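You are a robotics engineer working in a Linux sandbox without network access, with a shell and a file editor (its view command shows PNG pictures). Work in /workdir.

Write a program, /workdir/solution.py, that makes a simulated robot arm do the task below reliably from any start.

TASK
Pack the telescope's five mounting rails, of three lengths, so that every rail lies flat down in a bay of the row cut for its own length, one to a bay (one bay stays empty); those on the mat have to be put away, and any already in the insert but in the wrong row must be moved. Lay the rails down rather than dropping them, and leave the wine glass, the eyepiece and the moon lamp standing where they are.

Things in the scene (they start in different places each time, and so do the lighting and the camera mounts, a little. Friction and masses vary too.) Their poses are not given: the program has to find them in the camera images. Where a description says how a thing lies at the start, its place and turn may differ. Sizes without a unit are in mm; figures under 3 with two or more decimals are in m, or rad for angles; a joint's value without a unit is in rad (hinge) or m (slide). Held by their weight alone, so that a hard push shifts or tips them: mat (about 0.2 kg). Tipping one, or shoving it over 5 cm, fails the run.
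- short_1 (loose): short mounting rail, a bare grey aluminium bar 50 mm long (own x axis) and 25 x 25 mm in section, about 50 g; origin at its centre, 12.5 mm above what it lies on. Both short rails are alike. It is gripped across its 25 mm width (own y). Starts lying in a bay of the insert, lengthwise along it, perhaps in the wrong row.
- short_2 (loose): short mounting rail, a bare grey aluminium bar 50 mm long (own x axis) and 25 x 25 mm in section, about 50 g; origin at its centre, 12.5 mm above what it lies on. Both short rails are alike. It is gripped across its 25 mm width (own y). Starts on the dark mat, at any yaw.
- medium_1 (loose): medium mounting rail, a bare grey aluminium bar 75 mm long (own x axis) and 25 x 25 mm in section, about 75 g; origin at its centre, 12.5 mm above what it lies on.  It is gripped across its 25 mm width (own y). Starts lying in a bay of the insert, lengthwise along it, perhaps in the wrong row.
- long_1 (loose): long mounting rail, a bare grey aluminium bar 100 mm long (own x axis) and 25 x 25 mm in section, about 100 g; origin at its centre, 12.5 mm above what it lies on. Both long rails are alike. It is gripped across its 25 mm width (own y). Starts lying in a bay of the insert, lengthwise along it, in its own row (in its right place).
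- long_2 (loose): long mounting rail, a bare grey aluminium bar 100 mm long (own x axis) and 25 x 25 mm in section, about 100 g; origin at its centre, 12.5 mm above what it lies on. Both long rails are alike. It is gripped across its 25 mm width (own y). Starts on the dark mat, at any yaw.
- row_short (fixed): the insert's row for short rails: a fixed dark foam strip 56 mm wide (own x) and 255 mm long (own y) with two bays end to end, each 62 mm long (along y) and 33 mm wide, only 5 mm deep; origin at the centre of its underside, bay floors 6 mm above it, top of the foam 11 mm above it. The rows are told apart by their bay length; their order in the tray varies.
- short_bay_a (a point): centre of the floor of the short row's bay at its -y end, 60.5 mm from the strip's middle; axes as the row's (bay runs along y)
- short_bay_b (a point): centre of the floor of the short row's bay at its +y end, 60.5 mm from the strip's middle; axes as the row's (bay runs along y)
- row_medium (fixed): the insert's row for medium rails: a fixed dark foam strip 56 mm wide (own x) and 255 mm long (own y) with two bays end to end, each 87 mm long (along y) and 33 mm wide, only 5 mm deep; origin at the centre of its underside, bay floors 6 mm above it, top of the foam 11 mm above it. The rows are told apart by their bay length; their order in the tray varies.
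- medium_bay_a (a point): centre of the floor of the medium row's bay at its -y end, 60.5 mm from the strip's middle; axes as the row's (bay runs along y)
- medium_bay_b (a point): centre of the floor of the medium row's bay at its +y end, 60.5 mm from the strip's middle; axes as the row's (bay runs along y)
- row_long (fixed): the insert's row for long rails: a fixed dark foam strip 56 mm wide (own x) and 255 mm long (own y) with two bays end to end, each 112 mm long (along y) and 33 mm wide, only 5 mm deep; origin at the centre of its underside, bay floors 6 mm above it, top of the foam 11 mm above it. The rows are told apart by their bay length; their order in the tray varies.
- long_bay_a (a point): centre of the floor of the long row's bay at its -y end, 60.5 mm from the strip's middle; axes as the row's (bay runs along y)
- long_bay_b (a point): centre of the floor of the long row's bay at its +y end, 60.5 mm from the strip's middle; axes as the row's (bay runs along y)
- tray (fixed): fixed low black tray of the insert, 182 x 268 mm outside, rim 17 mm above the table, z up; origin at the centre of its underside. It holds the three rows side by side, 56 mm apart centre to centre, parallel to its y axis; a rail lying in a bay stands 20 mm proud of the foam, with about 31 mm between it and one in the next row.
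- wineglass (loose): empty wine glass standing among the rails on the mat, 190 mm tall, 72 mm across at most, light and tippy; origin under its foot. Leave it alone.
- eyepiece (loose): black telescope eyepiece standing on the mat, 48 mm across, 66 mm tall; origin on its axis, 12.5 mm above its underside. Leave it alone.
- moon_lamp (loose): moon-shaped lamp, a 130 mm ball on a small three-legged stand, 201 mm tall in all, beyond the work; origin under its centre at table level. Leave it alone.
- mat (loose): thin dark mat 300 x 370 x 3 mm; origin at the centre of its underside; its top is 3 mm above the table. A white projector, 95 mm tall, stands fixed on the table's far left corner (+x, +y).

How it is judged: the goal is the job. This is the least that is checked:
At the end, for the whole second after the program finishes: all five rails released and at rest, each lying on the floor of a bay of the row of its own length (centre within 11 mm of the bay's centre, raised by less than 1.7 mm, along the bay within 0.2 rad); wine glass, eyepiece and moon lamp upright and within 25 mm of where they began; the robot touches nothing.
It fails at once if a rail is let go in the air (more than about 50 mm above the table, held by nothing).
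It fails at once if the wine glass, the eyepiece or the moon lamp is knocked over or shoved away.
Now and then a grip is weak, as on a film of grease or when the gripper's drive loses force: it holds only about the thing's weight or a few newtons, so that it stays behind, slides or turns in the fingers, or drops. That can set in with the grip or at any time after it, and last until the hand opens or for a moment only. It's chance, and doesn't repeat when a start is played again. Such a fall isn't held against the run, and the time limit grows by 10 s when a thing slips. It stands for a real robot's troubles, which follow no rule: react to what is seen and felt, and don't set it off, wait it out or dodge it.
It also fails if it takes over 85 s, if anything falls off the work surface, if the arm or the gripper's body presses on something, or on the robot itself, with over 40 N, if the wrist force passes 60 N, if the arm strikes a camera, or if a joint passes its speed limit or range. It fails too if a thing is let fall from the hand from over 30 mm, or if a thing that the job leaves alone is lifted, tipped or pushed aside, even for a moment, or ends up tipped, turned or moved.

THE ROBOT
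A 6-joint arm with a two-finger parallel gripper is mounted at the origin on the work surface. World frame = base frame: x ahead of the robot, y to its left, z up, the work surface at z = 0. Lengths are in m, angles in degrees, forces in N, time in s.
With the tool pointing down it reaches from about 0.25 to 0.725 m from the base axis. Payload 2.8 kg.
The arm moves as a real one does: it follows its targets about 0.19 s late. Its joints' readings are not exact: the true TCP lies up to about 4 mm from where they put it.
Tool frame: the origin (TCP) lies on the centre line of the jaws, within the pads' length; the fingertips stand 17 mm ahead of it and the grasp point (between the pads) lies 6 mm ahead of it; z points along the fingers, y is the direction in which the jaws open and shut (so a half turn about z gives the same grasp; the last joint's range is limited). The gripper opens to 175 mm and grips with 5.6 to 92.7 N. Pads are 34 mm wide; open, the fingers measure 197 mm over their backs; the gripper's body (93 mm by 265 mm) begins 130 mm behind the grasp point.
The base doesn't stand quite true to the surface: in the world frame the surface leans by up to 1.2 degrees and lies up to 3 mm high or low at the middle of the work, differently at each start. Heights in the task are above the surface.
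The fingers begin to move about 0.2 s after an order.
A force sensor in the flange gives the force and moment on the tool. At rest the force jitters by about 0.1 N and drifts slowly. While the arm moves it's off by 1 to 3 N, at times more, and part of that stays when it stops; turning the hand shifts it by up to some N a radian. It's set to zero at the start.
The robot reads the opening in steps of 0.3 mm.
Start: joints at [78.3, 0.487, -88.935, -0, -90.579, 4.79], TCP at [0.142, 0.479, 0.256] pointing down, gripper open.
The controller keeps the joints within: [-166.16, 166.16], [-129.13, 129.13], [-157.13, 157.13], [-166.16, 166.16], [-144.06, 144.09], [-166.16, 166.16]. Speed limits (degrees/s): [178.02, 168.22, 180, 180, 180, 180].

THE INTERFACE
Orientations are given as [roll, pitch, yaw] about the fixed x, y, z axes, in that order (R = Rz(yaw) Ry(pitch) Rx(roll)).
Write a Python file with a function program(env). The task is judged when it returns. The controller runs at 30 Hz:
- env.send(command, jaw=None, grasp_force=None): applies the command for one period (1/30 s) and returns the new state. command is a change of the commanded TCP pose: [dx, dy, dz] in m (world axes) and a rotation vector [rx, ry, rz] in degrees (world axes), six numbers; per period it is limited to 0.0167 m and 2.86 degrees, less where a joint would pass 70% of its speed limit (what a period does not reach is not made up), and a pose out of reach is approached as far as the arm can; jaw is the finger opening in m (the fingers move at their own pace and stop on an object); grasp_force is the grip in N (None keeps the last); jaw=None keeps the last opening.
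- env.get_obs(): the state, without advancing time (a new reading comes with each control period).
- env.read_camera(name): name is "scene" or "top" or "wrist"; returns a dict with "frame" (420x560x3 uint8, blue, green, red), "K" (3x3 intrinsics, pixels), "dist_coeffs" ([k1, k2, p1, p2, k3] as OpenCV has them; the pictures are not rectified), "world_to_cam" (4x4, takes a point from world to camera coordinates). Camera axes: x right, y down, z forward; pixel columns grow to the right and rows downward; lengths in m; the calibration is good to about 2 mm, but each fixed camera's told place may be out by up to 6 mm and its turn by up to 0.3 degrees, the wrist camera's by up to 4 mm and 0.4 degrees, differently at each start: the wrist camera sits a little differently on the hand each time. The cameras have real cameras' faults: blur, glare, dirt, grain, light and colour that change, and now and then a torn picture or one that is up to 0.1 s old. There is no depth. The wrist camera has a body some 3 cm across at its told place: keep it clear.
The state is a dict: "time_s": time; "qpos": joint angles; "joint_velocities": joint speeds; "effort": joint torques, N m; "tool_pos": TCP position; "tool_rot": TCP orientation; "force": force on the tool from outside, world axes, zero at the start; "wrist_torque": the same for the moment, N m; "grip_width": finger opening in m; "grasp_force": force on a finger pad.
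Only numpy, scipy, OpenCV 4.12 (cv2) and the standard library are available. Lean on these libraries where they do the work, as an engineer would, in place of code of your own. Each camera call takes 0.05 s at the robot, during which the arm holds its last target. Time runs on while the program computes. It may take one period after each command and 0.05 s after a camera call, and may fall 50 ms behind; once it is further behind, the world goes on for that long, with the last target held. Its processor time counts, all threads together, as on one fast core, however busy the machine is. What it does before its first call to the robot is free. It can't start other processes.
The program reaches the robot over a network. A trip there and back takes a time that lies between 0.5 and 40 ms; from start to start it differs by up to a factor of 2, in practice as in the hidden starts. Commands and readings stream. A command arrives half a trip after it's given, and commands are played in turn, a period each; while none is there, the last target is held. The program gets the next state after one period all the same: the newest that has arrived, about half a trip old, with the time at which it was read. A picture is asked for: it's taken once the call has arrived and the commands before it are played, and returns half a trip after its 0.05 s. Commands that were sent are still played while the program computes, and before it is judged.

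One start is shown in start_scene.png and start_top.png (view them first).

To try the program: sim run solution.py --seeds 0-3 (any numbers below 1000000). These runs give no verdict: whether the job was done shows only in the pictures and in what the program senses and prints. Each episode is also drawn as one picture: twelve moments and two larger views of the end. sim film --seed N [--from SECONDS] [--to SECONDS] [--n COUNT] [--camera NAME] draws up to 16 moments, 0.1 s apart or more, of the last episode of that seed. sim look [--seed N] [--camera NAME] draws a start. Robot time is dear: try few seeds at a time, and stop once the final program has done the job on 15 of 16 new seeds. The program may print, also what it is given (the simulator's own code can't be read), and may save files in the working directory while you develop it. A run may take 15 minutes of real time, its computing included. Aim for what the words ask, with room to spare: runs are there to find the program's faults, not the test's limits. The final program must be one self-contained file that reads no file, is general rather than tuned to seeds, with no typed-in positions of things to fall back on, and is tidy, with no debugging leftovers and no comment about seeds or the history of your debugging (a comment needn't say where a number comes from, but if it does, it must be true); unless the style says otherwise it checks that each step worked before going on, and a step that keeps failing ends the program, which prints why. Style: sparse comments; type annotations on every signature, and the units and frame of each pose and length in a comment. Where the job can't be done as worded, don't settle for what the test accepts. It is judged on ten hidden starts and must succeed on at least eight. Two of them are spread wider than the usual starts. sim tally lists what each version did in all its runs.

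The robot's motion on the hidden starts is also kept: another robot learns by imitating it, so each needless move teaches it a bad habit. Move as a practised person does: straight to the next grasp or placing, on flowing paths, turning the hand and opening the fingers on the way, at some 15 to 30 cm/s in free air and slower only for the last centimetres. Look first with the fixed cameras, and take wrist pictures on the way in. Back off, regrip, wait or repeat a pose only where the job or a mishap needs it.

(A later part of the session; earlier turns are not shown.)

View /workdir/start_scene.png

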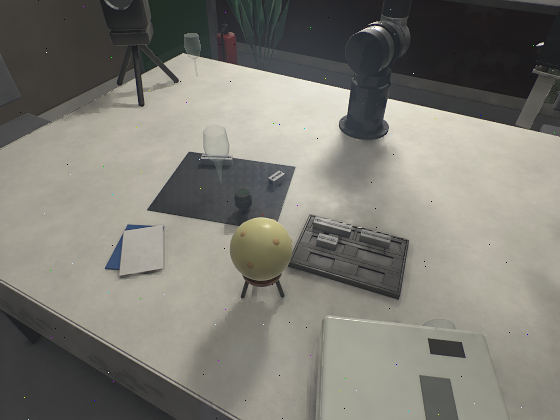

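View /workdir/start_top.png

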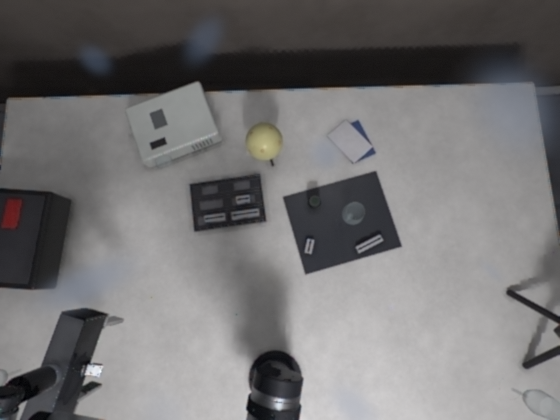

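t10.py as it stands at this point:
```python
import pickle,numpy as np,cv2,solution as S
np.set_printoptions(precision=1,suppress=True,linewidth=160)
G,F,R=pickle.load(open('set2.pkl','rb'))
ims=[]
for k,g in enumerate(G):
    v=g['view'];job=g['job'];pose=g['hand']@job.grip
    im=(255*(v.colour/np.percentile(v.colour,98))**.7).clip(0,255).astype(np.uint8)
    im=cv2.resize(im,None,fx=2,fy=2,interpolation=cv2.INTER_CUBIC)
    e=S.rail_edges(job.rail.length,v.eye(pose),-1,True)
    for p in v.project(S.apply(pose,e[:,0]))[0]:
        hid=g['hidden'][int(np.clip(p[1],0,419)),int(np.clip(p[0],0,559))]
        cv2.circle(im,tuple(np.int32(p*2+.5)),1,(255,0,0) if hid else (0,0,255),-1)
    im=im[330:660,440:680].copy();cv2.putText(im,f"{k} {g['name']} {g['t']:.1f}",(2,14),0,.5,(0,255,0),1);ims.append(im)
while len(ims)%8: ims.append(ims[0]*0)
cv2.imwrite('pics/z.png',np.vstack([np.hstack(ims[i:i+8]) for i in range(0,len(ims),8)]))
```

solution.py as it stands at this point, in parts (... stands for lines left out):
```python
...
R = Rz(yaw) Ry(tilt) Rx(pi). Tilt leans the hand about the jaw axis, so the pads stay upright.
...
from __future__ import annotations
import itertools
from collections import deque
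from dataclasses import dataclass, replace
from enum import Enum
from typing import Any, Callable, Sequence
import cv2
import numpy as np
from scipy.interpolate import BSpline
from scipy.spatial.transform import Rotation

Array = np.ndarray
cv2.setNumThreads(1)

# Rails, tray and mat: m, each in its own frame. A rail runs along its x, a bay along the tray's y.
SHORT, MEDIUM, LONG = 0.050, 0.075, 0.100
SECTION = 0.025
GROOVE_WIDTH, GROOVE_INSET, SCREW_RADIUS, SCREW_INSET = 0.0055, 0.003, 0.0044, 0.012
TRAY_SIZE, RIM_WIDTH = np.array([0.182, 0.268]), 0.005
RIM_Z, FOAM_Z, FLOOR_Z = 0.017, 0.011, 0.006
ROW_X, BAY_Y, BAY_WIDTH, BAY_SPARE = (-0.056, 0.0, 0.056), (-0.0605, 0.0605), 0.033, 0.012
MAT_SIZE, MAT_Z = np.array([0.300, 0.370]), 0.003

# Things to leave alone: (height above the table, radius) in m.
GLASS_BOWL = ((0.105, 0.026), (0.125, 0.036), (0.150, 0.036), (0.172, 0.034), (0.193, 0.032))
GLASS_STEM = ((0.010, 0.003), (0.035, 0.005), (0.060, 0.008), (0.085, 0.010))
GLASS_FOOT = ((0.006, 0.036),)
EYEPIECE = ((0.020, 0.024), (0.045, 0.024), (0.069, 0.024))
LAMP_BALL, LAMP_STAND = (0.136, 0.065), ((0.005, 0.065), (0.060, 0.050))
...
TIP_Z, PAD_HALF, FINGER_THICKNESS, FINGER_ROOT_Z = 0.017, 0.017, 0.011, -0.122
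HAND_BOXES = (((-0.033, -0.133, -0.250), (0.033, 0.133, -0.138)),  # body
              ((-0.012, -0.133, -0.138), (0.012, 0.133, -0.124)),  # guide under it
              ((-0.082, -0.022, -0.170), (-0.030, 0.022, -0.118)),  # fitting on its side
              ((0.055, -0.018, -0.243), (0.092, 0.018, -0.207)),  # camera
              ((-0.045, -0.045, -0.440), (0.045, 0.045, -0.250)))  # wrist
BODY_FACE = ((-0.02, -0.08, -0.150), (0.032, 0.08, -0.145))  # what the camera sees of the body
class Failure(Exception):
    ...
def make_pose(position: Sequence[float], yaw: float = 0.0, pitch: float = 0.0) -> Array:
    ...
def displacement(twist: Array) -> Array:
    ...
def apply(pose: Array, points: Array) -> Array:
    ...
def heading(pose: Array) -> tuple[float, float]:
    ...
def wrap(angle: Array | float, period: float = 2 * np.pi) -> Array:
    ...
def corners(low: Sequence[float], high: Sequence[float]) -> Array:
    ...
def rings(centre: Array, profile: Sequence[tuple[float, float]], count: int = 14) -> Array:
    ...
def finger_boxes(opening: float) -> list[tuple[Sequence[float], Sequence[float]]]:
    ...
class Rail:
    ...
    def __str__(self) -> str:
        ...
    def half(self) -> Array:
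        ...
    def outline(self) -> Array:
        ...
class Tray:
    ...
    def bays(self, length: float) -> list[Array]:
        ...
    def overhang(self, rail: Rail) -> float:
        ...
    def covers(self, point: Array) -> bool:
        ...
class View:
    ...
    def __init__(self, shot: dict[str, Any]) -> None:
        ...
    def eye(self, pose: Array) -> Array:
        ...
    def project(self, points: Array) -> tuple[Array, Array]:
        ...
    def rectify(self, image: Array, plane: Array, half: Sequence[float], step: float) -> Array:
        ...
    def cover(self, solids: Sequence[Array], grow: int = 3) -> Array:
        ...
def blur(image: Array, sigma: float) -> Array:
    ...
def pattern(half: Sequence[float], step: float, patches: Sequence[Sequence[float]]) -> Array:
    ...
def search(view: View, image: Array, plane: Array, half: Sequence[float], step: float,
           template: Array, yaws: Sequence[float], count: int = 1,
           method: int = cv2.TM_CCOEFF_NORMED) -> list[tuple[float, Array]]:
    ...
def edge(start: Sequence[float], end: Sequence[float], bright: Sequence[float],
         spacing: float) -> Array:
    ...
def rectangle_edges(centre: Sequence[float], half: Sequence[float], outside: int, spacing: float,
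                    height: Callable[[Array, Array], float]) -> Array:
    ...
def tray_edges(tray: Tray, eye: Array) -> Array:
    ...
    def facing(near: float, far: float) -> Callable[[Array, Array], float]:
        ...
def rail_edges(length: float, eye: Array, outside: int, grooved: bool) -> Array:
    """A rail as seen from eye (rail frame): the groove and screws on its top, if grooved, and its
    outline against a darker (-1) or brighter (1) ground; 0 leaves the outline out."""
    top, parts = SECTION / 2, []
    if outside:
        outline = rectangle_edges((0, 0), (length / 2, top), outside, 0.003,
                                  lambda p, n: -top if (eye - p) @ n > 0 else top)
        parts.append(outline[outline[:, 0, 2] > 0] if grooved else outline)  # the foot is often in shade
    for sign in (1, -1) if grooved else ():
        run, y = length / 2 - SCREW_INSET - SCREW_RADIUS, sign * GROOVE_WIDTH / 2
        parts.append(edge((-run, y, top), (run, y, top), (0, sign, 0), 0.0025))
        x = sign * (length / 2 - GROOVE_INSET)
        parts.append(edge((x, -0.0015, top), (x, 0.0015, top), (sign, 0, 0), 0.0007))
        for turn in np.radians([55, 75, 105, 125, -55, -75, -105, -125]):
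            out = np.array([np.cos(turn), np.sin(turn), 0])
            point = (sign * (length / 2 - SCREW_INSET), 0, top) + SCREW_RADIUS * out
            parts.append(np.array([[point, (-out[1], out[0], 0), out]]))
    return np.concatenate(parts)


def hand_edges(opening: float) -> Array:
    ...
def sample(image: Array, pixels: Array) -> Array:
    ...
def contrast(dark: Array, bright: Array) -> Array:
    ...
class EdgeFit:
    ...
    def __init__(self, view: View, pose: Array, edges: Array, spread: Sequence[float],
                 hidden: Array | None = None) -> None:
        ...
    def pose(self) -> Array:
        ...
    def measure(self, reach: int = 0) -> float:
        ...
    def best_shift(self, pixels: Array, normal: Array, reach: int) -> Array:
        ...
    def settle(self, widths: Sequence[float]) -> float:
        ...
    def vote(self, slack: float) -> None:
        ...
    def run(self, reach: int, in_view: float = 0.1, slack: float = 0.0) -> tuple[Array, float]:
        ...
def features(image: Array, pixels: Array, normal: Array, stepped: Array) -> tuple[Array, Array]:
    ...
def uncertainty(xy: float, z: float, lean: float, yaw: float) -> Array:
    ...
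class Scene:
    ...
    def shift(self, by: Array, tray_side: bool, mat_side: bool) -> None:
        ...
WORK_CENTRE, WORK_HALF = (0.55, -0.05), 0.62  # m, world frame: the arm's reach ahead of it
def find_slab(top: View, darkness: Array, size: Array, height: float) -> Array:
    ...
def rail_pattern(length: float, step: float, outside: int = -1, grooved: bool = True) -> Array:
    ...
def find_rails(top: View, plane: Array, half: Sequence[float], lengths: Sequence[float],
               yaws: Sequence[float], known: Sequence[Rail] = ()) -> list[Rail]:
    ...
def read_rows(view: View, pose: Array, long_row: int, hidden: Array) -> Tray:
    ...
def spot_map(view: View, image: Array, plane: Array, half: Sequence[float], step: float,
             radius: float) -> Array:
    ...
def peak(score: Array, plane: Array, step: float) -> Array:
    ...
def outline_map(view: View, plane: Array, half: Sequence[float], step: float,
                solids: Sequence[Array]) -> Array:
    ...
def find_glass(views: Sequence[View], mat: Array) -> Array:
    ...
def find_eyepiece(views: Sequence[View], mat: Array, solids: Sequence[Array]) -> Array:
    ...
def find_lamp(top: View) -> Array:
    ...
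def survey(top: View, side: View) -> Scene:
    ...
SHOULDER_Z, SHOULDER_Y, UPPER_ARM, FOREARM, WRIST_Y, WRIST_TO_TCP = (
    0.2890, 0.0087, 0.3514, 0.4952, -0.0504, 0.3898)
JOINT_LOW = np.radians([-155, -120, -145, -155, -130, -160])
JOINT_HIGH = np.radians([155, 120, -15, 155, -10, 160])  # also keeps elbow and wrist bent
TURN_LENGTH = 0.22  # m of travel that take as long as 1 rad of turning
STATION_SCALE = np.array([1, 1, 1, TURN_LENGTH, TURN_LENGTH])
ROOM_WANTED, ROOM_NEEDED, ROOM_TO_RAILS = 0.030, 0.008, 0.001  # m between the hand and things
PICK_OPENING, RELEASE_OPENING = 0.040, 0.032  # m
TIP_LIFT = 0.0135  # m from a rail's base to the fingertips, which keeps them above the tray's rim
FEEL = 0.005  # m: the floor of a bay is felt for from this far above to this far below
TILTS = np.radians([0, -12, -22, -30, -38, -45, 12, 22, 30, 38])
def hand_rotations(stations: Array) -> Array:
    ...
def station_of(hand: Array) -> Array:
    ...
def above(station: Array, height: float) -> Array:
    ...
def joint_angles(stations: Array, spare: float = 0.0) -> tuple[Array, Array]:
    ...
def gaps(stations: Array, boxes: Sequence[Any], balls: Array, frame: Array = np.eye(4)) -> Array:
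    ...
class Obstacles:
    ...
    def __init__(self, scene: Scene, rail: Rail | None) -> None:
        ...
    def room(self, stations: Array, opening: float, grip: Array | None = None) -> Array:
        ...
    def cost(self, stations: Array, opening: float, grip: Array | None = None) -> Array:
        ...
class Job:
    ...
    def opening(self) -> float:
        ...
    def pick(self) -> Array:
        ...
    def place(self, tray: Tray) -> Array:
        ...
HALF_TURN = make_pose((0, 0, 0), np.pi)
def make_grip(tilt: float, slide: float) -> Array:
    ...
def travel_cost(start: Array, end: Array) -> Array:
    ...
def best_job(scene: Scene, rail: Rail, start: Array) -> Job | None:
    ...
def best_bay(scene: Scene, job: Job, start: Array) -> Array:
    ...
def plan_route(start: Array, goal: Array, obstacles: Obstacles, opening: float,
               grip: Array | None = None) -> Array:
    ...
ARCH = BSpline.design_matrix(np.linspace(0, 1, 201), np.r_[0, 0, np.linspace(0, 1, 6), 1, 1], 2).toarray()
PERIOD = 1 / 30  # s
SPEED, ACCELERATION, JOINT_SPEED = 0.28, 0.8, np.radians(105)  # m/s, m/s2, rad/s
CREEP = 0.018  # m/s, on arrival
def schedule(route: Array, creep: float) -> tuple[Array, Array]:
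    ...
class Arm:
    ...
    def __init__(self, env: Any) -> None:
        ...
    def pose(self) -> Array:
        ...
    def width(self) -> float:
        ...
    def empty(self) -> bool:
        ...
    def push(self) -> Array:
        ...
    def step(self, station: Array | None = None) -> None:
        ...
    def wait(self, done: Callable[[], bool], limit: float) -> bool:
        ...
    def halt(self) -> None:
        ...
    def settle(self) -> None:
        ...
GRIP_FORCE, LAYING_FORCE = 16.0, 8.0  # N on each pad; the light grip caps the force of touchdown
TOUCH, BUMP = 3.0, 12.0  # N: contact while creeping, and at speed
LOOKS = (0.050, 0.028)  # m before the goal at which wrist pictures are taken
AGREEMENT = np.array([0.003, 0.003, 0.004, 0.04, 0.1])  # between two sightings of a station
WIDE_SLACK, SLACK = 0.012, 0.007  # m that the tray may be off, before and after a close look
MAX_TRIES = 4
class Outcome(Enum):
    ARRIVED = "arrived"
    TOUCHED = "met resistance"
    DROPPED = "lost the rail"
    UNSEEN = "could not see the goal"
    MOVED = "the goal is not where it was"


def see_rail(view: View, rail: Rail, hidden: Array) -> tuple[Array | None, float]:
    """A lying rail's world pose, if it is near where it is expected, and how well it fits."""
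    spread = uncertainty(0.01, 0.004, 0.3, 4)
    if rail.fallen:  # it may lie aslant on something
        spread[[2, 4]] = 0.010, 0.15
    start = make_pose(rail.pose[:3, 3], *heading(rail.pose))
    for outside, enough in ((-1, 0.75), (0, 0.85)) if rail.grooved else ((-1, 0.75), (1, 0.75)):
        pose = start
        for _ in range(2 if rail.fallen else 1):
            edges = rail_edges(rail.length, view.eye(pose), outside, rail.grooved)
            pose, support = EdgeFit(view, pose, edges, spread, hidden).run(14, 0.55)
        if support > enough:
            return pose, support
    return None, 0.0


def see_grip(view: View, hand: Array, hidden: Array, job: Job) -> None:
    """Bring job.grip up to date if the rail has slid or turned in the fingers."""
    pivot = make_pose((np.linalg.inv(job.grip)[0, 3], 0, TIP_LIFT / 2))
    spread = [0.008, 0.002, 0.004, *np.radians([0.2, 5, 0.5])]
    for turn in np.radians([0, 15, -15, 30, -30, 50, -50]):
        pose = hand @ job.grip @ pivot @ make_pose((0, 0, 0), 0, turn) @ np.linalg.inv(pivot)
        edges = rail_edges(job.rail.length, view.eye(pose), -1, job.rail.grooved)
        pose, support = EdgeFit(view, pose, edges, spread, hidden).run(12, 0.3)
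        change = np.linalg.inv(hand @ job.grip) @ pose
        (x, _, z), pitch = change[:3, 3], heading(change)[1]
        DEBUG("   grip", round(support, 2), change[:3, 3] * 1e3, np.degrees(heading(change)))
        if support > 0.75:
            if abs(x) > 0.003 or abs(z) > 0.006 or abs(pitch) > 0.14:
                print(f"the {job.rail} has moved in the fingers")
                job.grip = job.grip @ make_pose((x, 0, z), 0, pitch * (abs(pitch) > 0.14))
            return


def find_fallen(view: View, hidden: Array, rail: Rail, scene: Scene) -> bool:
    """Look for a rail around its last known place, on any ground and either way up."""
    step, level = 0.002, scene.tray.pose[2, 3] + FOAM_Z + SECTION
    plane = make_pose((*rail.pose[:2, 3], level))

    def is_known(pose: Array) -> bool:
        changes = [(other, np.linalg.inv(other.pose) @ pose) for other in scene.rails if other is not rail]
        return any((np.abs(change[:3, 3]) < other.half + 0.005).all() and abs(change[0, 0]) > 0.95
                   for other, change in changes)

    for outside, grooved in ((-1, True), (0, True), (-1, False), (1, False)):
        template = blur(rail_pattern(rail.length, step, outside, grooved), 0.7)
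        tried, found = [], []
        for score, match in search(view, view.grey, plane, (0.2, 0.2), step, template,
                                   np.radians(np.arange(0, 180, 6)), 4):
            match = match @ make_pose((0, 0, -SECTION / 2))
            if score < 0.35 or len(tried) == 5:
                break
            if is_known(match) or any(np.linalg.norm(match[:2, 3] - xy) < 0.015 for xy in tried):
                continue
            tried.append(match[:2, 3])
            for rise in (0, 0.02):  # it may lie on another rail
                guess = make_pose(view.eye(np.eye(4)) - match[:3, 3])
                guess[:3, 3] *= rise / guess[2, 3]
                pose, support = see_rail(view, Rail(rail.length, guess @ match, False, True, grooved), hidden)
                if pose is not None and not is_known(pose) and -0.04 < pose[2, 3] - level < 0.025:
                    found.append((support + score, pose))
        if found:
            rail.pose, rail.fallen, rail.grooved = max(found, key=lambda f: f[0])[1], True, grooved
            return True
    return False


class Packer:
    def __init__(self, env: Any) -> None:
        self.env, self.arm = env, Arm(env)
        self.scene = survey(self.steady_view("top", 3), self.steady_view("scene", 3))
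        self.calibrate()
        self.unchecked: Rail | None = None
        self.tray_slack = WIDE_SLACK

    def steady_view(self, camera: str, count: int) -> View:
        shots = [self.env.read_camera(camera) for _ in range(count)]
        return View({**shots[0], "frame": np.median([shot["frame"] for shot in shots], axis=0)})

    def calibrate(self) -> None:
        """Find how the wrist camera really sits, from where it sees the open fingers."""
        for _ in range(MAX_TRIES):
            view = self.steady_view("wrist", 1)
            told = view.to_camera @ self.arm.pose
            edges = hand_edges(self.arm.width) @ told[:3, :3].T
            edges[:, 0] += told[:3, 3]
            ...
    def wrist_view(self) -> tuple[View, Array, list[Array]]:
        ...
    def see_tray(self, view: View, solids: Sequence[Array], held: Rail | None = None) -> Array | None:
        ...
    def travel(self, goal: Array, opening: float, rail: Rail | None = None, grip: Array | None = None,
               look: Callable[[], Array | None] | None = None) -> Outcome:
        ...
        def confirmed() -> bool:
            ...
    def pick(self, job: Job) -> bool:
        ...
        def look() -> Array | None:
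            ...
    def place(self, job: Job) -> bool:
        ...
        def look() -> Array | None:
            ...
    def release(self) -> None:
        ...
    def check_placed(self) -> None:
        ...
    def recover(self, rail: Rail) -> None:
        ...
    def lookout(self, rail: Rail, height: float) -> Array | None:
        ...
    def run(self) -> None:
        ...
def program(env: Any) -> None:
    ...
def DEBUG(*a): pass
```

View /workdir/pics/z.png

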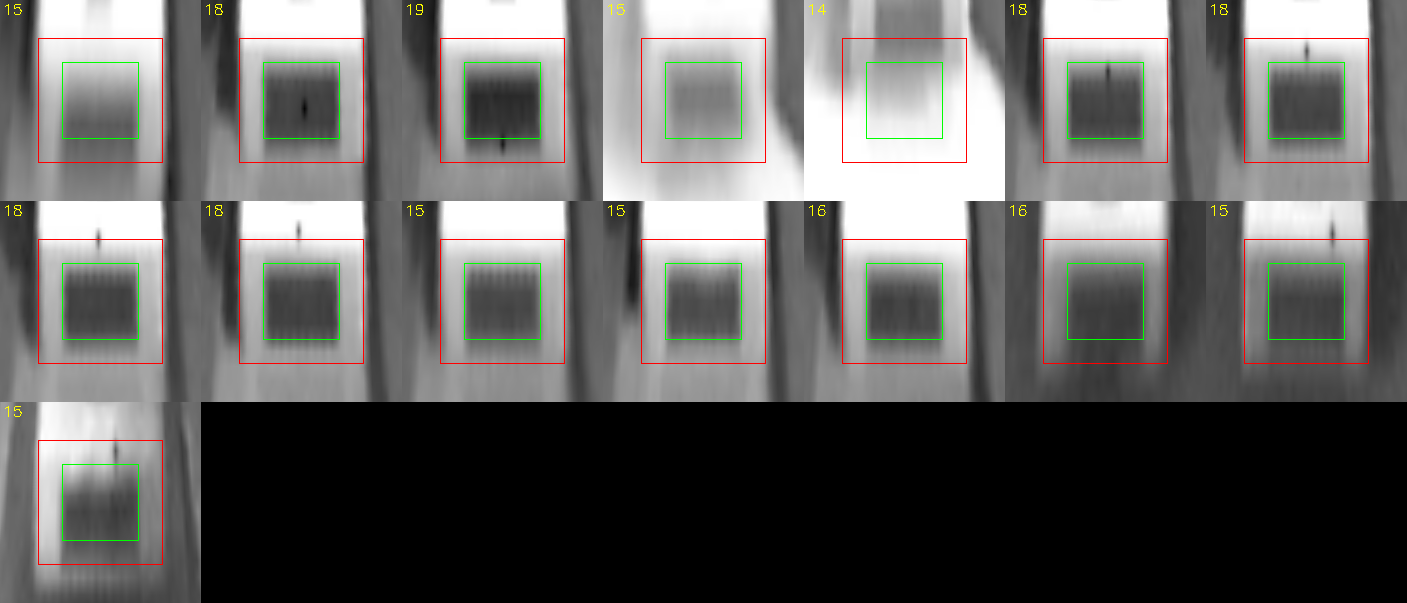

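```bash
cd /workdir && python3 - <<'E'
s=open('solution.py').read()
s=s.replace('''GROOVE_WIDTH, GROOVE_INSET, SCREW_RADIUS, SCREW_INSET = 0.0055, 0.003, 0.0044, 0.012
''','''GROOVE_WIDTH, GROOVE_INSET, SCREW_RADIUS, SCREW_INSET, BORE = 0.0055, 0.003, 0.0044, 0.012, 0.015
''')
s=s.replace('''    for sign in (1, -1) if grooved else ():
        run, y''','''    end = np.sign(eye[0]) * (length / 2 + 0.0004)
    if abs(eye[0]) - length / 2 > 0.22 * eye[2]:  # the dark square on the near end shows the pitch
        parts += [edge((end, -0.005, z), (end, 0.005, z), (0, 0, z), 0.002) for z in (BORE / 2, -BORE / 2)]
    for sign in (1, -1) if grooved else ():
        run, y''')
open('solution.py','w').write(s)
E
cat > t12.py <<'E'
import pickle,numpy as np,cv2,solution as S,sys
np.set_printoptions(precision=1,suppress=True,linewidth=160)
G,F,R=pickle.load(open('set2.pkl','rb'))
for k,g in enumerate(G):
    v=g['view'];job=g['job'];p0=g['hand']@job.grip
    spread = [0.008, 0.002, 0.004, *np.radians([0.2, 5, 0.5])]
    out=[]
    for outside,reach in((0,0),(-1,0),(0,12),(-1,12)):
        e=S.rail_edges(job.rail.length,v.eye(p0),outside,True)
        p,s=S.EdgeFit(v,p0,e,spread,g['hidden']).run(reach,.3)
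        c=np.linalg.inv(p0)@p;out.append(f"{s:.2f} {np.r_[c[[0,2],3]*1e3,np.degrees(S.heading(c)[1])]}".ljust(28))
    print(k,job.rail,*out)
print()
for k,g in enumerate(R):
    v=g['view'];r=g['rail'];out=[]
    for fallen in (False,True):
        r.fallen=fallen
        p,s=S.see_rail(v,r,g['hidden'])
        out.append((f"{s:.2f} {np.r_[p[:3,3]*1e3,np.degrees(S.heading(p))]}" if p is not None else 'None').ljust(44))
    p=g['fit'][0]
    print(k,g['name'],f"{g['t']:.1f}",r,*out,None if p is None else np.r_[p[:3,3]*1e3,np.degrees(S.heading(p))])
E
python3 t12.py
```

```text
0 50 mm rail 1.00 [-1.   1.6  1.4]        1.00 [-0.9  0.9  0.3]        1.00 [-1.   1.6  1.4]        1.00 [-0.9  0.9  0.3]       
1 50 mm rail 1.00 [-1.1  1.5  1. ]        0.95 [-1.   1.   0.4]        1.00 [-1.1  1.5  1. ]        0.95 [-1.   1.1  0.5]       
2 75 mm rail 1.00 [ 0.1  1.3 -0.4]        0.94 [ 0.2  1.3 -0.7]        1.00 [ 0.1  1.3 -0.4]        0.94 [ 0.2  1.3 -0.7]       
3 75 mm rail 1.00 [ 0.2  1.3 -0.2]        0.94 [ 0.3  1.3 -0.5]        1.00 [ 0.2  1.3 -0.2]        0.94 [ 0.3  1.3 -0.5]       
4 50 mm rail 1.00 [ 0.  -0.8  0.5]        0.95 [ 0.  -0.8  0.5]        1.00 [ 0.  -0.8  0.5]        0.95 [ 0.  -0.8  0.5]       
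5 50 mm rail 1.00 [ 0.1 -0.8  0.3]        0.98 [ 0.  -0.9  0.4]        1.00 [ 0.1 -0.8  0.3]        0.98 [ 0.  -0.9  0.4]       
6 100 mm rail 0.73 [ 0.1  0.1 -4. ]        0.77 [ 0.3  0.1 -3.9]        0.88 [-6.   5.6 -6. ]        0.73 [ 2.2  1.  -1.3]       
7 100 mm rail 0.73 [-0.2  0.  -3.5]        0.75 [-0.3  0.1 -2.9]        0.73 [-0.2  0.  -3.5]        0.75 [-0.3  0.1 -2.9]       
8 100 mm rail 1.00 [-0.9 -1.4  0. ]        0.95 [-0.3 -0.  -0.6]        1.00 [-0.9 -1.4  0. ]        0.95 [-0.3 -0.  -0.6]       
9 100 mm rail 1.00 [-0.8 -1.1  0.1]        0.97 [-0.   0.3 -0.7]        1.00 [-0.8 -1.1  0.1]        0.97 [-0.   0.3 -0.7]       
10 50 mm rail 1.00 [-0.1  0.7 -0.3]        0.98 [-0.1  0.3 -0.7]        1.00 [-0.1  0.7 -0.3]        0.98 [-0.1  0.3 -0.7]       
11 50 mm rail 1.00 [-0.1  0.7 -0.3]        1.00 [-0.1  0.2 -0.9]        1.00 [-0.1  0.7 -0.3]        1.00 [-0.1  0.2 -0.9]       
12 100 mm rail 1.00 [ 0.   0.3 -0.9]        1.00 [-0.6 -1.4  0.2]        1.00 [ 0.   0.3 -0.9]        1.00 [-0.6 -1.4  0.3]       
13 100 mm rail 1.00 [ 0.   0.3 -0.9]        1.00 [-0.5 -1.1  0.2]        1.00 [ 0.1  0.5 -1. ]        1.00 [-0.5 -1.1  0.2]       
14 50 mm rail 0.94 [-0.5  0.6  0.6]        0.79 [-0.5  0.6  0.6]        0.94 [-0.5  0.6  0.6]        0.47 [ 6.2 -2.5  0.4]       
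15 50 mm rail 1.00 [ 1.5 -6.5 -6.4]        0.88 [ 3.1 -3.9 -9.1]        1.00 [ 1.3 -6.6 -5.9]        0.45 [ 7.4 -0.5  1. ]       
16 50 mm rail 1.00 [-0.6 -2.2  3.3]        0.98 [ 0.1  0.1 -0.7]        1.00 [-0.6 -2.2  3.3]        0.53 [ 5.9 -0.8  3. ]       
17 50 mm rail 1.00 [-1.1 -2.4  1.8]        1.00 [-1.5 -4.   1.5]        1.00 [-1.1 -2.4  1.8]        1.00 [-1.5 -4.   1.5]       
18 50 mm rail 1.00 [-1.1 -2.3  1.8]        1.00 [-1.5 -3.8  1.6]        1.00 [-1.1 -2.3  1.8]        1.00 [-1.5 -3.8  1.6]       
19 50 mm rail 1.00 [-0.4  0.8  0.1]        1.00 [-0.4  0.3 -0.5]        1.00 [-0.4  0.8  0.1]        1.00 [-0.4  0.3 -0.5]       
20 50 mm rail 1.00 [-0.3  0.8 -0.2]        1.00 [-0.3  0.6 -0.5]        1.00 [-0.3  0.8 -0.2]        1.00 [-0.3  0.6 -0.5]       
21 100 mm rail 1.00 [-0.5  0.1 -0.3]        1.00 [-0.7 -0.3  0. ]        1.00 [-0.5  0.1 -0.3]        1.00 [-0.7 -0.3 -0.2]       
22 100 mm rail 1.00 [-0.5  0.  -0.6]        1.00 [-0.6 -0.  -0.6]        1.00 [-0.5  0.  -0.6]        1.00 [-0.5  0.1 -0.8]       
23 50 mm rail 1.00 [-0.1  0.6  0.3]        1.00 [-0.4 -0.5  0. ]        1.00 [-0.1  0.6  0.3]        1.00 [-0.4 -0.5  0. ]       
24 50 mm rail 1.00 [-0.1  0.7  0.3]        1.00 [-0.3 -0.4 -0. ]        1.00 [-0.1  0.7  0.3]        1.00 [-0.3 -0.4 -0. ]       

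0 174d1 3.1 50 mm rail 1.00 [507.7  87.1  23.3  73.4  -0. ]         1.00 [507.9  87.8  25.3  73.4  -2.7]         [507.7  87.1  23.3  73.4  -0. ]
1 174d1 3.3 50 mm rail 0.97 [506.8  86.4  19.6  73.8  -0. ]         0.98 [507.1  87.   20.9  73.8  -2.1]         [506.8  86.4  19.6  73.8  -0. ]
2 174d1 7.9 50 mm rail 1.00 [562.   73.1  28.7  74.    0.1]         1.00 [561.7  72.2  27.2  73.9   3.2]         [562.   73.1  28.7  74.    0.1]
3 174d1 8.8 75 mm rail 0.95 [648.5 174.7  22.9  73.5  -0.1]         0.97 [649.  176.3  26.1  73.6  -2.6]         [648.3 173.9  21.9  73.5  -0. ]
4 174d1 9.1 75 mm rail 0.98 [648.7 174.6  24.2  73.7  -0.1]         0.99 [648.9 175.6  26.1  73.7  -1.7]         [648.6 174.6  24.1  73.7  -0. ]
5 174d1 13.5 75 mm rail 1.00 [541.8 203.1  23.2  73.3  -0.1]         1.00 [542.1 204.1  25.1  73.3  -1.6]         [541.8 203.1  23.2  73.3  -0.1]
6 174d1 15.6 50 mm rail 1.00 [ 434.6 -177.5   13.1  173.6    0. ]    0.94 [ 437.2 -177.1   19.5  174.2    9.1]    [ 434.6 -177.5   13.1  173.6    0. ]
7 174d1 15.9 50 mm rail 1.00 [ 434.4 -177.5   14.3  174.2    0. ]    1.00 [ 434.4 -177.5   14.2  174.1   -0.2]    [ 434.4 -177.5   14.3  174.2    0. ]
8 174d1 21.5 50 mm rail 0.84 [ 598.   189.2   28.7 -106.1   -0. ]    0.83 [ 598.6  191.4   37.  -106.9    6.7]    [ 598.   189.2   28.7 -106.1   -0. ]
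9 174d1 23.4 100 mm rail 0.92 [ 603.  -231.8   13.6   27.4   -0.2]    1.00 [ 604.9 -230.6   18.6   27.6   -3.6]    [ 603.2 -231.7   13.8   27.4   -0.1]
10 174d1 23.7 100 mm rail 0.97 [ 602.7 -232.1   13.6   27.7   -0.1]    0.98 [ 604.2 -231.3   16.9   27.7   -2.1]    [ 607.2 -230.7   14.    27.7   -0.1]
11 174d1 25.6 100 mm rail None                                         None                                         None
12 174d1 25.6 75 mm rail None                                         None                                         None
13 174d1 25.6 50 mm rail None                                         None                                         None
14 174d1 25.6 50 mm rail None                                         None                                         None
15 174d1 26.7 100 mm rail 0.88 [ 605.6 -229.5   14.4   27.2    9.5]    0.85 [ 609.8 -227.3   20.6   27.2    9.4]    [ 609.9 -227.3   19.8   27.2    9.9]
16 174d1 27.0 100 mm rail 0.83 [ 609.7 -227.6   18.7   27.3    9.5]    0.84 [ 609.6 -227.7   18.9   27.2    9.4]    [ 609.6 -227.7   18.4   27.3    9.8]
17 174d1 32.3 100 mm rail 1.00 [646.6 164.9  24.8  73.3  -0.2]         1.00 [647.  166.2  27.3  73.3  -1.8]         [646.6 164.9  24.8  73.3  -0.1]
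18 174d1 32.3 100 mm rail 1.00 [646.7 165.4  25.8  73.2  -0.3]         1.00 [647.1 166.6  27.9  73.2  -1.9]         [646.7 165.5  25.8  73.2  -0.3]
19 174d1 32.3 100 mm rail 1.00 [646.7 165.6  26.1  73.2  -0.4]         1.00 [647.  166.7  28.1  73.2  -1.8]         [646.7 165.8  26.2  73.2  -0.4]
20 174d1 32.3 100 mm rail 1.00 [646.7 165.7  26.3  73.2  -0.5]         1.00 [646.9 166.4  27.5  73.2  -1.5]         [646.8 166.   26.7  73.2  -0.5]
21 174d1 33.8 100 mm rail 1.00 [646.5 165.8  25.5  73.2  -0.6]         1.00 [646.8 166.5  27.1  73.2  -1.8]         [646.6 166.   25.9  73.2  -0.6]
22 174d1 34.1 100 mm rail 0.98 [646.8 165.9  26.9  73.1  -0.6]         0.98 [647.  166.7  28.6  73.1  -1.8]         [646.9 166.2  27.3  73.1  -0.6]
23 174d1 38.2 100 mm rail 1.00 [648.4 170.4  23.7  73.3  -0.2]         1.00 [648.8 171.8  26.2  73.3  -2. ]         [648.4 170.6  23.8  73.3  -0.2]
24 4d030 2.4 50 mm rail 0.97 [441.4 351.6  21.5 105.5  -0. ]         0.99 [441.3 351.9  22.3 105.8  -2.3]         [441.4 351.6  21.5 105.5  -0. ]
25 4d030 2.7 50 mm rail 0.92 [441.8 351.1  21.4 105.8  -0. ]         0.93 [441.8 351.2  21.8 105.8  -0.4]         [441.8 351.1  21.4 105.8  -0. ]
26 4d030 7.1 50 mm rail 1.00 [390.8 326.1  21.3 105.8  -0. ]         1.00 [390.8 326.4  22.1 105.8  -0.9]         [390.8 326.1  21.3 105.8  -0. ]
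27 4d030 9.4 100 mm rail 0.78 [633.6 -96.6  13.5  38.1  -0.1]         0.81 [634.9 -95.6  19.   38.3  -4.8]         [633.6 -96.6  13.5  38.1  -0.1]
28 4d030 9.7 100 mm rail 1.00 [632.6 -95.8  13.6  35.5  -0. ]         1.00 [632.3 -96.   12.5  35.5   0.7]         [632.6 -95.8  13.6  35.5  -0. ]
29 4d030 9.7 100 mm rail 1.00 [632.7 -95.8  13.9  35.4  -0. ]         1.00 [632.7 -95.7  13.9  35.4  -0.3]         [632.7 -95.8  13.9  35.4  -0. ]
30 4d030 15.5 100 mm rail 0.98 [444.7 340.6  26.7 105.9   0.1]         0.99 [445.  339.5  23.3 105.9   4.5]         [444.7 340.6  26.7 105.9   0.1]
31 4d030 18.5 50 mm rail 1.00 [ 540.1 -370.9   13.6   52.9   -0. ]    0.99 [ 540.1 -370.9   13.2   52.8   -2.1]    [ 540.1 -370.9   13.6   52.9   -0. ]
32 4d030 18.8 50 mm rail 1.00 [ 540.  -371.    14.1   52.7   -0. ]    1.00 [ 540.3 -370.5   15.3   52.7   -1.5]    [ 540.  -371.    14.1   52.7   -0. ]
33 4d030 28.2 50 mm rail 1.00 [424.7 207.1  19.8 105.9  -0. ]         1.00 [424.6 207.3  20.  105.9  -1.7]         [424.7 207.1  19.8 105.9  -0. ]
34 b00fe 2.9 50 mm rail 1.00 [501.7 191.   20.4  75.8  -0. ]         1.00 [501.8 191.5  21.5  75.8  -2.3]         [501.7 191.   20.4  75.8  -0. ]
35 b00fe 3.1 50 mm rail 1.00 [501.6 190.3  19.2  76.3  -0. ]         1.00 [501.7 190.6  19.8  76.3  -0.9]         [501.6 190.3  19.2  76.3  -0. ]
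36 b00fe 7.8 50 mm rail 1.00 [554.7 169.7  18.6  75.9  -0. ]         1.00 [554.7 169.6  18.3  75.9  -0.3]         [554.7 169.7  18.6  75.9  -0. ]
37 b00fe 9.4 100 mm rail 1.00 [ 539.  -168.6    7.4   68.5   -0.1]    1.00 [ 539.1 -168.5    7.8   68.5   -1.8]    [ 539.  -168.6    7.4   68.5   -0.1]
38 b00fe 9.6 100 mm rail 1.00 [ 539.  -168.5    9.3   68.6   -0. ]    1.00 [ 539.  -168.5    9.4   68.6   -0.6]    [ 539.  -168.5    9.3   68.6   -0. ]
39 b00fe 15.2 100 mm rail 1.00 [500.4 182.2  20.   76.2  -0. ]         1.00 [500.4 182.1  19.7  76.2   0.2]         [500.4 182.2  20.   76.2  -0. ]
40 b00fe 17.6 50 mm rail 0.95 [ 633.5 -226.8    7.1  150.8   -0. ]    0.95 [ 632.9 -226.5    8.1  150.8   -1.9]    [ 633.  -226.5    8.3  150.8   -0. ]
41 b00fe 17.9 50 mm rail 1.00 [ 633.4 -226.9    7.   151.2   -0. ]    1.00 [ 633.6 -227.     6.4  151.2   -0. ]    [ 632.7 -226.5    8.6  151.3   -0. ]
42 b00fe 23.4 50 mm rail 0.99 [525.2  53.   20.9  76.3   0. ]         0.99 [525.2  52.9  20.8  76.2   0.6]         [525.2  52.8  20.7  76.3  -0. ]
```

```bash
cd /workdir && python3 - <<'E'
s=open('solution.py').read()
a=s.index('def see_rail(');b=s.index('class Packer:')
new='''def see_rail(view: View, rail: Rail, hidden: Array) -> tuple[Array | None, float]:
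    """A lying rail's world pose, if it is near where it is expected, and how well it fits.

    A fallen rail may lie aslant on something, but is taken to lie flat unless that fits worse.
    """
    best, least = None, 0.75
    for pitch in np.radians([0, 11, -11, 22, -22] if rail.fallen else [0]):
        spread = uncertainty(0.01, 0.010 if rail.fallen else 0.004, 4 if pitch else 0.3, 4)
        for outside in (-1, 0 if rail.grooved else 1):
            pose = make_pose(rail.pose[:3, 3], heading(rail.pose)[0], pitch)
            for _ in range(1 + rail.fallen):
                edges = rail_edges(rail.length, view.eye(pose), outside, rail.grooved)
                pose, support = EdgeFit(view, pose, edges, spread, hidden).run(14, 0.55)
            support -= 0.08 * (outside == 0) + 0.05 * (pitch != 0)
            if support > least:
                best, least = pose, support
            if least > 0.9 and not pitch:
                return best, least
    return best, least


def see_grip(view: View, hand: Array, hidden: Array, job: Job) -> None:
    """Bring job.grip up to date if the rail has slid or turned in the fingers."""
    rail, expected = job.rail, hand @ job.grip
    pivot = make_pose((np.linalg.inv(job.grip)[0, 3], 0, TIP_LIFT / 2))

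    def fit(turn: float, reach: int) -> tuple[Array, float]:
        pose = expected @ pivot @ make_pose((0, 0, 0), 0, turn) @ np.linalg.inv(pivot)
        edges = rail_edges(rail.length, view.eye(pose), 0 if rail.grooved else -1, rail.grooved)
        spread = [0.008, 0.002, 0.004, *np.radians([0.2, 5, 0.5])]
        return EdgeFit(view, pose, edges, spread, hidden).run(reach, 0.5)

    pose, support = fit(0, 0)
    if support < 0.88:
        fits = [fit(turn, 14) for turn in np.radians([0, 10, -10, 20, -20, 32, -32, 45, -45])]
        pose, support = max(fits, key=lambda found: found[1])
    change = np.linalg.inv(expected) @ pose
    (x, _, z), pitch = change[:3, 3], heading(change)[1]
    DEBUG("   grip", round(support, 2), change[:3, 3] * 1e3, np.degrees(heading(change)))
    if support > 0.92 and (abs(x) > 0.0025 or abs(z) > 0.005 or abs(pitch) > 0.09):
        print(f"the {rail} has moved in the fingers")
        job.grip = job.grip @ make_pose((x, 0, z), 0, pitch)


def find_fallen(view: View, hidden: Array, rail: Rail, scene: Scene) -> bool:
    """Look for a rail around its last known place, on any ground and either way up."""
    step, level = 0.002, scene.tray.pose[2, 3] + FOAM_Z + SECTION
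    plane = make_pose((*rail.pose[:2, 3], level))

    def is_known(pose: Array) -> bool:
        changes = [(other, np.linalg.inv(other.pose) @ pose) for other in scene.rails if other is not rail]
        return any((np.abs(change[:3, 3]) < other.half + 0.005).all() and abs(change[0, 0]) > 0.95
                   for other, change in changes)

    for outside, grooved in ((-1, True), (0, True), (-1, False), (1, False)):
        template = blur(rail_pattern(rail.length, step, outside, grooved), 0.7)
        tried, best, most = [], None, 0.0
        for score, match in search(view, view.grey, plane, (0.2, 0.2), step, template,
                                   np.radians(np.arange(0, 180, 6)), 4):
            match = match @ make_pose((0, 0, -SECTION / 2))
            if score < 0.35 or len(tried) == 4 or most > 0.9:
                break
            if is_known(match) or any(np.linalg.norm(match[:2, 3] - xy) < 0.015 for xy in tried):
                continue
            tried.append(match[:2, 3])
            ray = view.eye(np.eye(4)) - match[:3, 3]
            for rise in (-0.006, 0.018):  # on the ground, or on another rail
                guess = Rail(rail.length, make_pose(ray * rise / ray[2]) @ match, False, True, grooved)
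                pose, support = see_rail(view, guess, hidden)
                if (pose is not None and support > most and not is_known(pose)
                        and -0.04 < pose[2, 3] - level < 0.025):
                    best, most = pose, support
                if most > 0.9:
                    break
        if best is not None:
            rail.pose, rail.fallen, rail.grooved = best, True, grooved
            return True
    return False


'''
s=s[:a]+new+s[b:]
open('solution.py','w').write(s)
E
cat > t13.py <<'E'
import pickle,numpy as np,cv2,solution as S,sys,copy,time,io,contextlib
np.set_printoptions(precision=1,suppress=True,linewidth=160)
G,F,R=pickle.load(open('set2.pkl','rb'))
rng=np.random.default_rng(0)
show=lambda p:np.r_[p[:3,3]*1e3,np.degrees(S.heading(p))]
print('grip: residual after wrong prior')
for k,g in enumerate(G):
    if k in(6,7,15,16): continue
    out=[]
    for dx,dz,dp in((0,0,0),(4,0,0),(0,8,0),(-7,3,0),(0,3,12),(2,0,-25)):
        job=copy.deepcopy(g['job']);true=job.grip.copy();job.grip=true@S.make_pose((dx/1e3,0,dz/1e3),0,np.radians(dp));g0=job.grip
        with contextlib.redirect_stdout(io.StringIO()): S.see_grip(g['view'],g['hand'],g['hidden'],job)
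        out.append(('same' if job.grip is g0 else str(show(np.linalg.inv(true)@job.grip)[[0,2,4]])).ljust(20))
    print(k,job.rail,*out)
f=F[0];t=time.time();print(S.find_fallen(f['view'],f['hidden'],f['rail'],f['scene']),show(f['rail'].pose),time.time()-t)
print('fallen with tilted world')
for k,g in enumerate(R):
    v=g['view'];r=copy.deepcopy(g['rail']);r.fallen=False
    true,s=S.see_rail(v,r,g['hidden'])
    if true is None: continue
    out=[]
    for dp in (0,7,-14,20):
        W=true@S.make_pose((0,0,0),0,np.radians(dp))@np.linalg.inv(true)
        v2=copy.copy(v);v2.to_camera=v.to_camera@np.linalg.inv(W);t2=W@true
        r.fallen=True;r.pose=S.make_pose(t2[:3,3]+rng.normal(0,.003,3),S.heading(t2)[0]+rng.normal(0,.03))
        t=time.time();p,s2=S.see_rail(v2,r,g['hidden'])
        out.append(('None' if p is None else f"{s2:.2f} {show(np.linalg.inv(t2)@p)[[0,2,4]]} {time.time()-t:.2f}").ljust(32))
    print(k,r,f'{s:.2f}',*out)
E
export OMP_NUM_THREADS=1 OPENBLAS_NUM_THREADS=1; python3 t13.py
```

```text
grip: residual after wrong prior
0 50 mm rail same                 [-0.9  1.9  1. ]     same                 [ 0.2  4.4 -0.3]     [-2.8 -0.9  6.3]     [ 0.2  4.5 -0.4]    
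1 50 mm rail same                 [-0.9  1.9  0.9]     same                 [ 0.3  4.5 -0.2]     [-2.9 -1.1  6. ]     [ 0.2  4.5 -0.5]    
2 75 mm rail same                 [ 0.2  1.5 -0.4]     same                 [ 0.4  1.8 -0.6]     [-0.4 -0.5  0.5]     [ 0.2  1.8 -0.5]    
3 75 mm rail same                 [-1. -0. -0.]        same                 [ 0.3  1.6 -0.3]     [-0.2 -0.3  0.4]     [ 0.3  1.9 -0.6]    
4 50 mm rail same                 [-0.5 -1.5  1.7]     same                 [-0.5  0.9  2.2]     same                 [  2.8   0.2 -14.9] 
5 50 mm rail same                 [-0.3 -1.3  1. ]     same                 [-0.4  0.8  2.1]     same                 [  2.8   0.1 -14.9] 
8 100 mm rail same                 [-1.6 -2.8  0.6]     [-0.1  0.3 -0.7]     [-0.7 -0.9 -0.2]     [-0.6 -0.5 -0.3]     [-0.8 -1.  -0.3]    
9 100 mm rail same                 [-1.6 -1.9  0.1]     same                 [-0.7 -0.8  0. ]     same                 [-0.6 -0.5 -0.3]    
10 50 mm rail same                 [ 0.1  1.1 -0.3]     same                 [0.  1.4 0.1]        [-1.7 -1.6  4.8]     [ 0.   1.4 -0.1]    
11 50 mm rail same                 [ 0.1  1.1 -0.3]     same                 [0.1 1.6 0.5]        [-1.6 -1.5  4.7]     [-0.   1.4 -0. ]    
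12 100 mm rail same                 [ 0.2  0.6 -1. ]     same                 [ 0.7  1.9 -1.9]     [-2.2 -3.2  5.3]     [ 0.9  2.7 -2.5]    
13 100 mm rail same                 [ 0.2  0.7 -1. ]     same                 [ 0.6  1.9 -1.9]     [-2.2 -3.3  5.4]     [ 0.9  2.7 -2.6]    
14 50 mm rail same                 [-3.1  1.  10.9]     same                 [-2.6  2.1 10.5]     [-3.   1.9 11.8]     [-2.   2.8  8.5]    
17 50 mm rail same                 [ 0.3  0.4 -0.4]     [-0.7 -0.8  1.8]     [-1.1 -2.   2. ]     [-0.9 -1.9  3.4]     [-1.2 -2.3  1.5]    
18 50 mm rail same                 same                 [-0.7 -0.6  1.7]     [-1.1 -2.   1.9]     [-0.9 -1.6  3.5]     [-1.3 -2.3  1.4]    
19 50 mm rail same                 same                 same                 [ 0.6  3.2 -0.6]     [-1.9 -1.3  4.8]     [ 0.6  3.1 -0.9]    
20 50 mm rail same                 [-0.1  1.2 -0.4]     same                 [ 0.6  3.2 -0.4]     [-1.8 -1.4  4.5]     [ 0.6  3.  -0.9]    
21 100 mm rail same                 [-0.4  0.3 -0.6]     same                 [ 0.1  1.7 -1.6]     [-3.1 -4.5  6.5]     [ 0.4  2.5 -2.5]    
22 100 mm rail same                 [-0.4  0.3 -0.8]     same                 [ 0.1  1.7 -1.8]     [-3.2 -4.6  6.6]     [ 0.4  2.5 -2.6]    
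23 50 mm rail same                 [-0.7 -1.1  1.1]     [ 0.6  2.6 -0.1]     [0.1 1.4 0.1]        [-1.5 -1.3  3.3]     [ 0.5  2.6 -0.3]    
24 50 mm rail same                 [-0.1  0.8  0.2]     [ 0.7  2.8 -0.2]     [ 0.2  1.4 -0. ]     [-0.9 -0.9  2.6]     [ 0.6  2.7 -0.5]    
True [ 601.9 -231.7   13.5   27.2   -0.3] 0.03683114051818848
fallen with tilted world
0 50 mm rail 1.00 1.00 [ 0.8  2.8 -0.1] 0.00       0.98 [ 2.   4.7 -6.9] 0.00       0.91 [-3.5 -2.1 14. ] 0.01       0.95 [ 0.7  1.8 -2.8] 0.04      
1 50 mm rail 0.97 0.99 [ 0.2  0.5 -0. ] 0.00       0.92 [ 3.   6.7 -6.9] 0.00       0.92 [ -6.8 -13.4  14. ] 0.01    0.93 [ 0.6  1.1 -2. ] 0.04      
2 50 mm rail 1.00 1.00 [ 0.7  2.  -0. ] 0.00       0.95 [-0.3 -0.2  2.1] 0.04       0.95 [-2.5 -1.7 13.9] 0.00       0.95 [0.5 1.5 0.3] 0.04         
3 75 mm rail 0.95 0.98 [ 0.3  0.8 -0.1] 0.01       0.95 [ 3.7  6.6 -6.5] 0.01       0.92 [-4.2  3.3 14.1] 0.01       0.93 [ 2.   4.3 -2.6] 0.05      
4 75 mm rail 0.98 0.97 [ 0.2  0.4 -0.1] 0.01       0.92 [ 4.7  8.7 -6.4] 0.01       0.93 [ 0.9  1.8 -1.3] 0.04       0.93 [ 0.9  1.7 -1.3] 0.04      
5 75 mm rail 1.00 1.00 [ 0.2  0.3 -0.1] 0.01       0.91 [ 5.2  9.2 -6.3] 0.01       0.95 [ 1.   1.8 -1.4] 0.04       0.95 [ 1.1  1.9 -1.5] 0.04      
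6 50 mm rail 1.00 0.99 [0.1 0.1 0. ] 0.00          1.00 [ 1.4  0.3 -7. ] 0.00       0.95 [ 1.7  0.7 -8.5] 0.04       0.94 [  2.1   5.5 -11.2] 0.04   
7 50 mm rail 1.00 1.00 [-0. -0. -0.] 0.00          1.00 [ 1.3 -0.6 -7. ] 0.00       0.93 [-2.9  7.5 13.9] 0.00       1.00 [  3.    6.  -19.9] 0.00   
8 50 mm rail 0.92 0.92 [-0.5  4.7  0. ] 0.01       0.92 [ 1.   3.6 -7. ] 0.01       0.92 [-3.7 12.7 14. ] 0.01       1.00 [  1.9  17.6 -20. ] 0.00   
9 100 mm rail 0.92 0.93 [ 0.   0.1 -0.2] 0.01       0.94 [ 4.1  9.5 -6.5] 0.01       0.95 [ 0.2  0.8 -1.5] 0.05       0.95 [ 2.   4.7 -3.4] 0.05      
10 100 mm rail 0.97 0.97 [ 0.1  0.2 -0.1] 0.01       0.96 [ 5.8 11.3 -6.5] 0.01       0.93 [ 1.6  3.4 -1.9] 0.05       0.94 [ 2.2  4.2 -2.3] 0.05      
15 100 mm rail 1.00 1.00 [-0.1 -0.3 -0.1] 0.01       0.92 [ 6.8 11.1 -6.3] 0.01       0.95 [ 1.4  2.1 -1.3] 0.05       0.95 [ 1.3  1.9 -1.2] 0.05      
16 100 mm rail 1.00 1.00 [-0.3 -0.4 -0. ] 0.01       0.95 [ 0.9  1.2 -0.8] 0.05       0.95 [ 1.   1.4 -0.8] 0.05       0.95 [ 0.9  1.3 -0.8] 0.05      
17 100 mm rail 1.00 1.00 [ 0.1  0.2 -0.2] 0.01       0.95 [ 1.3  2.4 -1.6] 0.05       0.92 [ 5.   1.3 14.1] 0.01       0.95 [ 1.4  2.5 -1.6] 0.05      
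18 100 mm rail 1.00 1.00 [ 0.2  0.3 -0.2] 0.01       0.92 [ 5.9 10.  -6.5] 0.01       0.92 [ 4.9  1.  14. ] 0.01       0.95 [ 1.3  2.3 -1.8] 0.05      
19 100 mm rail 1.00 1.00 [ 0.1  0.3 -0.1] 0.01       0.94 [ 6.1 10.8 -6.4] 0.01       0.92 [ 5.1  2.  14. ] 0.01       0.95 [ 1.6  2.9 -2. ] 0.05      
20 100 mm rail 1.00 1.00 [ 0.1  0.1 -0.1] 0.01       0.94 [ 5.7 10.  -6.3] 0.01       0.90 [ 5.   2.1 14. ] 0.01       0.95 [ 1.2  2.2 -1.8] 0.05      
21 100 mm rail 1.00 1.00 [ 0.   0.1 -0.1] 0.01       0.97 [ 4.1  9.3 -6.2] 0.01       0.95 [ 1.1  2.3 -1.7] 0.05       0.95 [ 1.1  2.3 -1.6] 0.05      
22 100 mm rail 0.97 0.97 [ 0.1  0.2 -0.1] 0.01       0.94 [ 5.5 10.4 -6.3] 0.01       0.93 [ 1.1  2.1 -1.8] 0.05       0.93 [ 1.1  2.  -1.7] 0.05      
23 100 mm rail 1.00 1.00 [ 0.2  0.3 -0.2] 0.01       0.95 [ 5.7 10.5 -6.1] 0.01       0.90 [ 4.7  0.9 14. ] 0.01       0.95 [ 1.5  3.2 -2.1] 0.05      
24 50 mm rail 0.97 0.95 [ 0.8  2.5 -0. ] 0.00       0.91 [ 0.9  1.3 -6.9] 0.00       0.92 [-5.2 -7.7 14. ] 0.00       0.95 [ 0.  -0.5 -2.4] 0.04      
25 50 mm rail 0.92 0.92 [ 0.3  1.2 -0. ] 0.00       0.88 [ 0.9  2.1 -1.6] 0.04       0.91 [-3.6 -2.9 14. ] 0.00       0.88 [ 0.9  2.  -1.6] 0.04      
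26 50 mm rail 1.00 1.00 [-0.2 -0.4 -0. ] 0.00       0.93 [ 2.3  5.  -6.8] 0.00       0.99 [-4.1 -5.9 14. ] 0.00       0.95 [ 0.2  0.5 -0.8] 0.04      
27 100 mm rail 0.78 0.75 [-0.2 -0.9 -0. ] 0.05       0.76 [ 2.7  9.3 -6.9] 0.05       0.76 [ 2.   6.6 -5.3] 0.05       0.76 [ 21.   -3.9 -45.2] 0.05   
28 100 mm rail 1.00 1.00 [-0.1 -0.5  0. ] 0.01       0.99 [ 2.3  7.5 -6.6] 0.01       1.00 [-3.1 -8.  13.9] 0.01       0.95 [-0.1 -0.4  0.1] 0.05      
29 100 mm rail 1.00 1.00 [-0.1 -0.4  0. ] 0.01       0.96 [-1.2  0.4 -6.9] 0.01       1.00 [-3.2 -8.3 13.9] 0.01       0.90 [ -7.8  -3.2 -19.9] 0.01   
30 100 mm rail 0.98 0.97 [0.2 0.5 0.1] 0.01          0.91 [ 2.3  8.  -6.6] 0.01       0.99 [-2.8 -7.4 13.8] 0.01       0.93 [-1.1 -3.2  4.1] 0.05      
31 50 mm rail 1.00 1.00 [-0.  -0.2 -0. ] 0.00       0.90 [ 1.3  2.6 -6.9] 0.00       1.00 [-4.9 -8.  14. ] 0.00       0.94 [-0.1 -0.7 -2.2] 0.04      
32 50 mm rail 1.00 1.00 [-0. -0. -0.] 0.00          0.95 [ 0.2  0.3 -0.4] 0.04       1.00 [-4.3 -6.3 14. ] 0.00       0.95 [ 0.5  1.1 -1.4] 0.04      
33 50 mm rail 1.00 1.00 [-0.1 -0.3 -0. ] 0.00       0.95 [ 1.2  2.  -6.7] 0.00       0.95 [-4.6 -7.1 14. ] 0.00       0.95 [ 0.2  0.3 -1.5] 0.04      
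34 50 mm rail 1.00 1.00 [ 0.4  1.4 -0. ] 0.00       1.00 [ 1.7  3.2 -6.8] 0.00       0.96 [-3.9 -4.4 14. ] 0.00       0.95 [ 0.4  0.8 -2.3] 0.04      
35 50 mm rail 1.00 1.00 [ 0.1  0.3 -0. ] 0.00       0.94 [ 3.2  7.4 -6.8] 0.00       0.95 [-2.8 -2.1 14. ] 0.00       0.95 [ 0.3  0.5 -1. ] 0.04      
36 50 mm rail 1.00 1.00 [-0.3 -0.7  0. ] 0.00       0.94 [ 3.1  6.6 -6.8] 0.00       0.95 [-2.6 -2.3 14. ] 0.00       0.95 [ 0.3  0.4 -0.6] 0.04      
37 100 mm rail 1.00 1.00 [-0.5 -1.7  0. ] 0.01       0.99 [ 2.1  7.1 -6.6] 0.01       0.97 [-1.5 -4.2 14. ] 0.01       0.90 [  7.6  -3.1 -19.9] 0.01   
38 100 mm rail 1.00 1.00 [-0.2 -0.6  0. ] 0.01       0.99 [ 2.2  7.5 -6.5] 0.01       0.98 [-2.7 -7.1 13.9] 0.01       0.95 [ 0.  -0.  -0.5] 0.05      
39 100 mm rail 1.00 1.00 [-0.1 -0.2  0. ] 0.01       0.97 [ 2.4  7.4 -6.5] 0.01       0.95 [-0.2 -0.6  0.4] 0.05       0.95 [-0.2 -0.5  0.3] 0.05      
40 50 mm rail 0.95 0.95 [-0.4 -1.  -0. ] 0.01       0.94 [ 4.   7.8 -6.8] 0.00       0.99 [ -6.1 -10.   14. ] 0.00    0.90 [ 0.7  1.1 -2.1] 0.04      
41 50 mm rail 1.00 1.00 [-0.2 -0.6  0. ] 0.00       0.95 [-0.2 -0.6  0.1] 0.04       1.00 [-4.9 -7.5 13.9] 0.00       0.95 [-0.1 -0.4 -0.3] 0.04      
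42 50 mm rail 0.99 0.99 [0.1 0.3 0. ] 0.00          0.93 [ 4.2  8.4 -6.8] 0.00       1.00 [-6.2 -9.8 13.9] 0.00       0.95 [-0.   0.   0.4] 0.04
```

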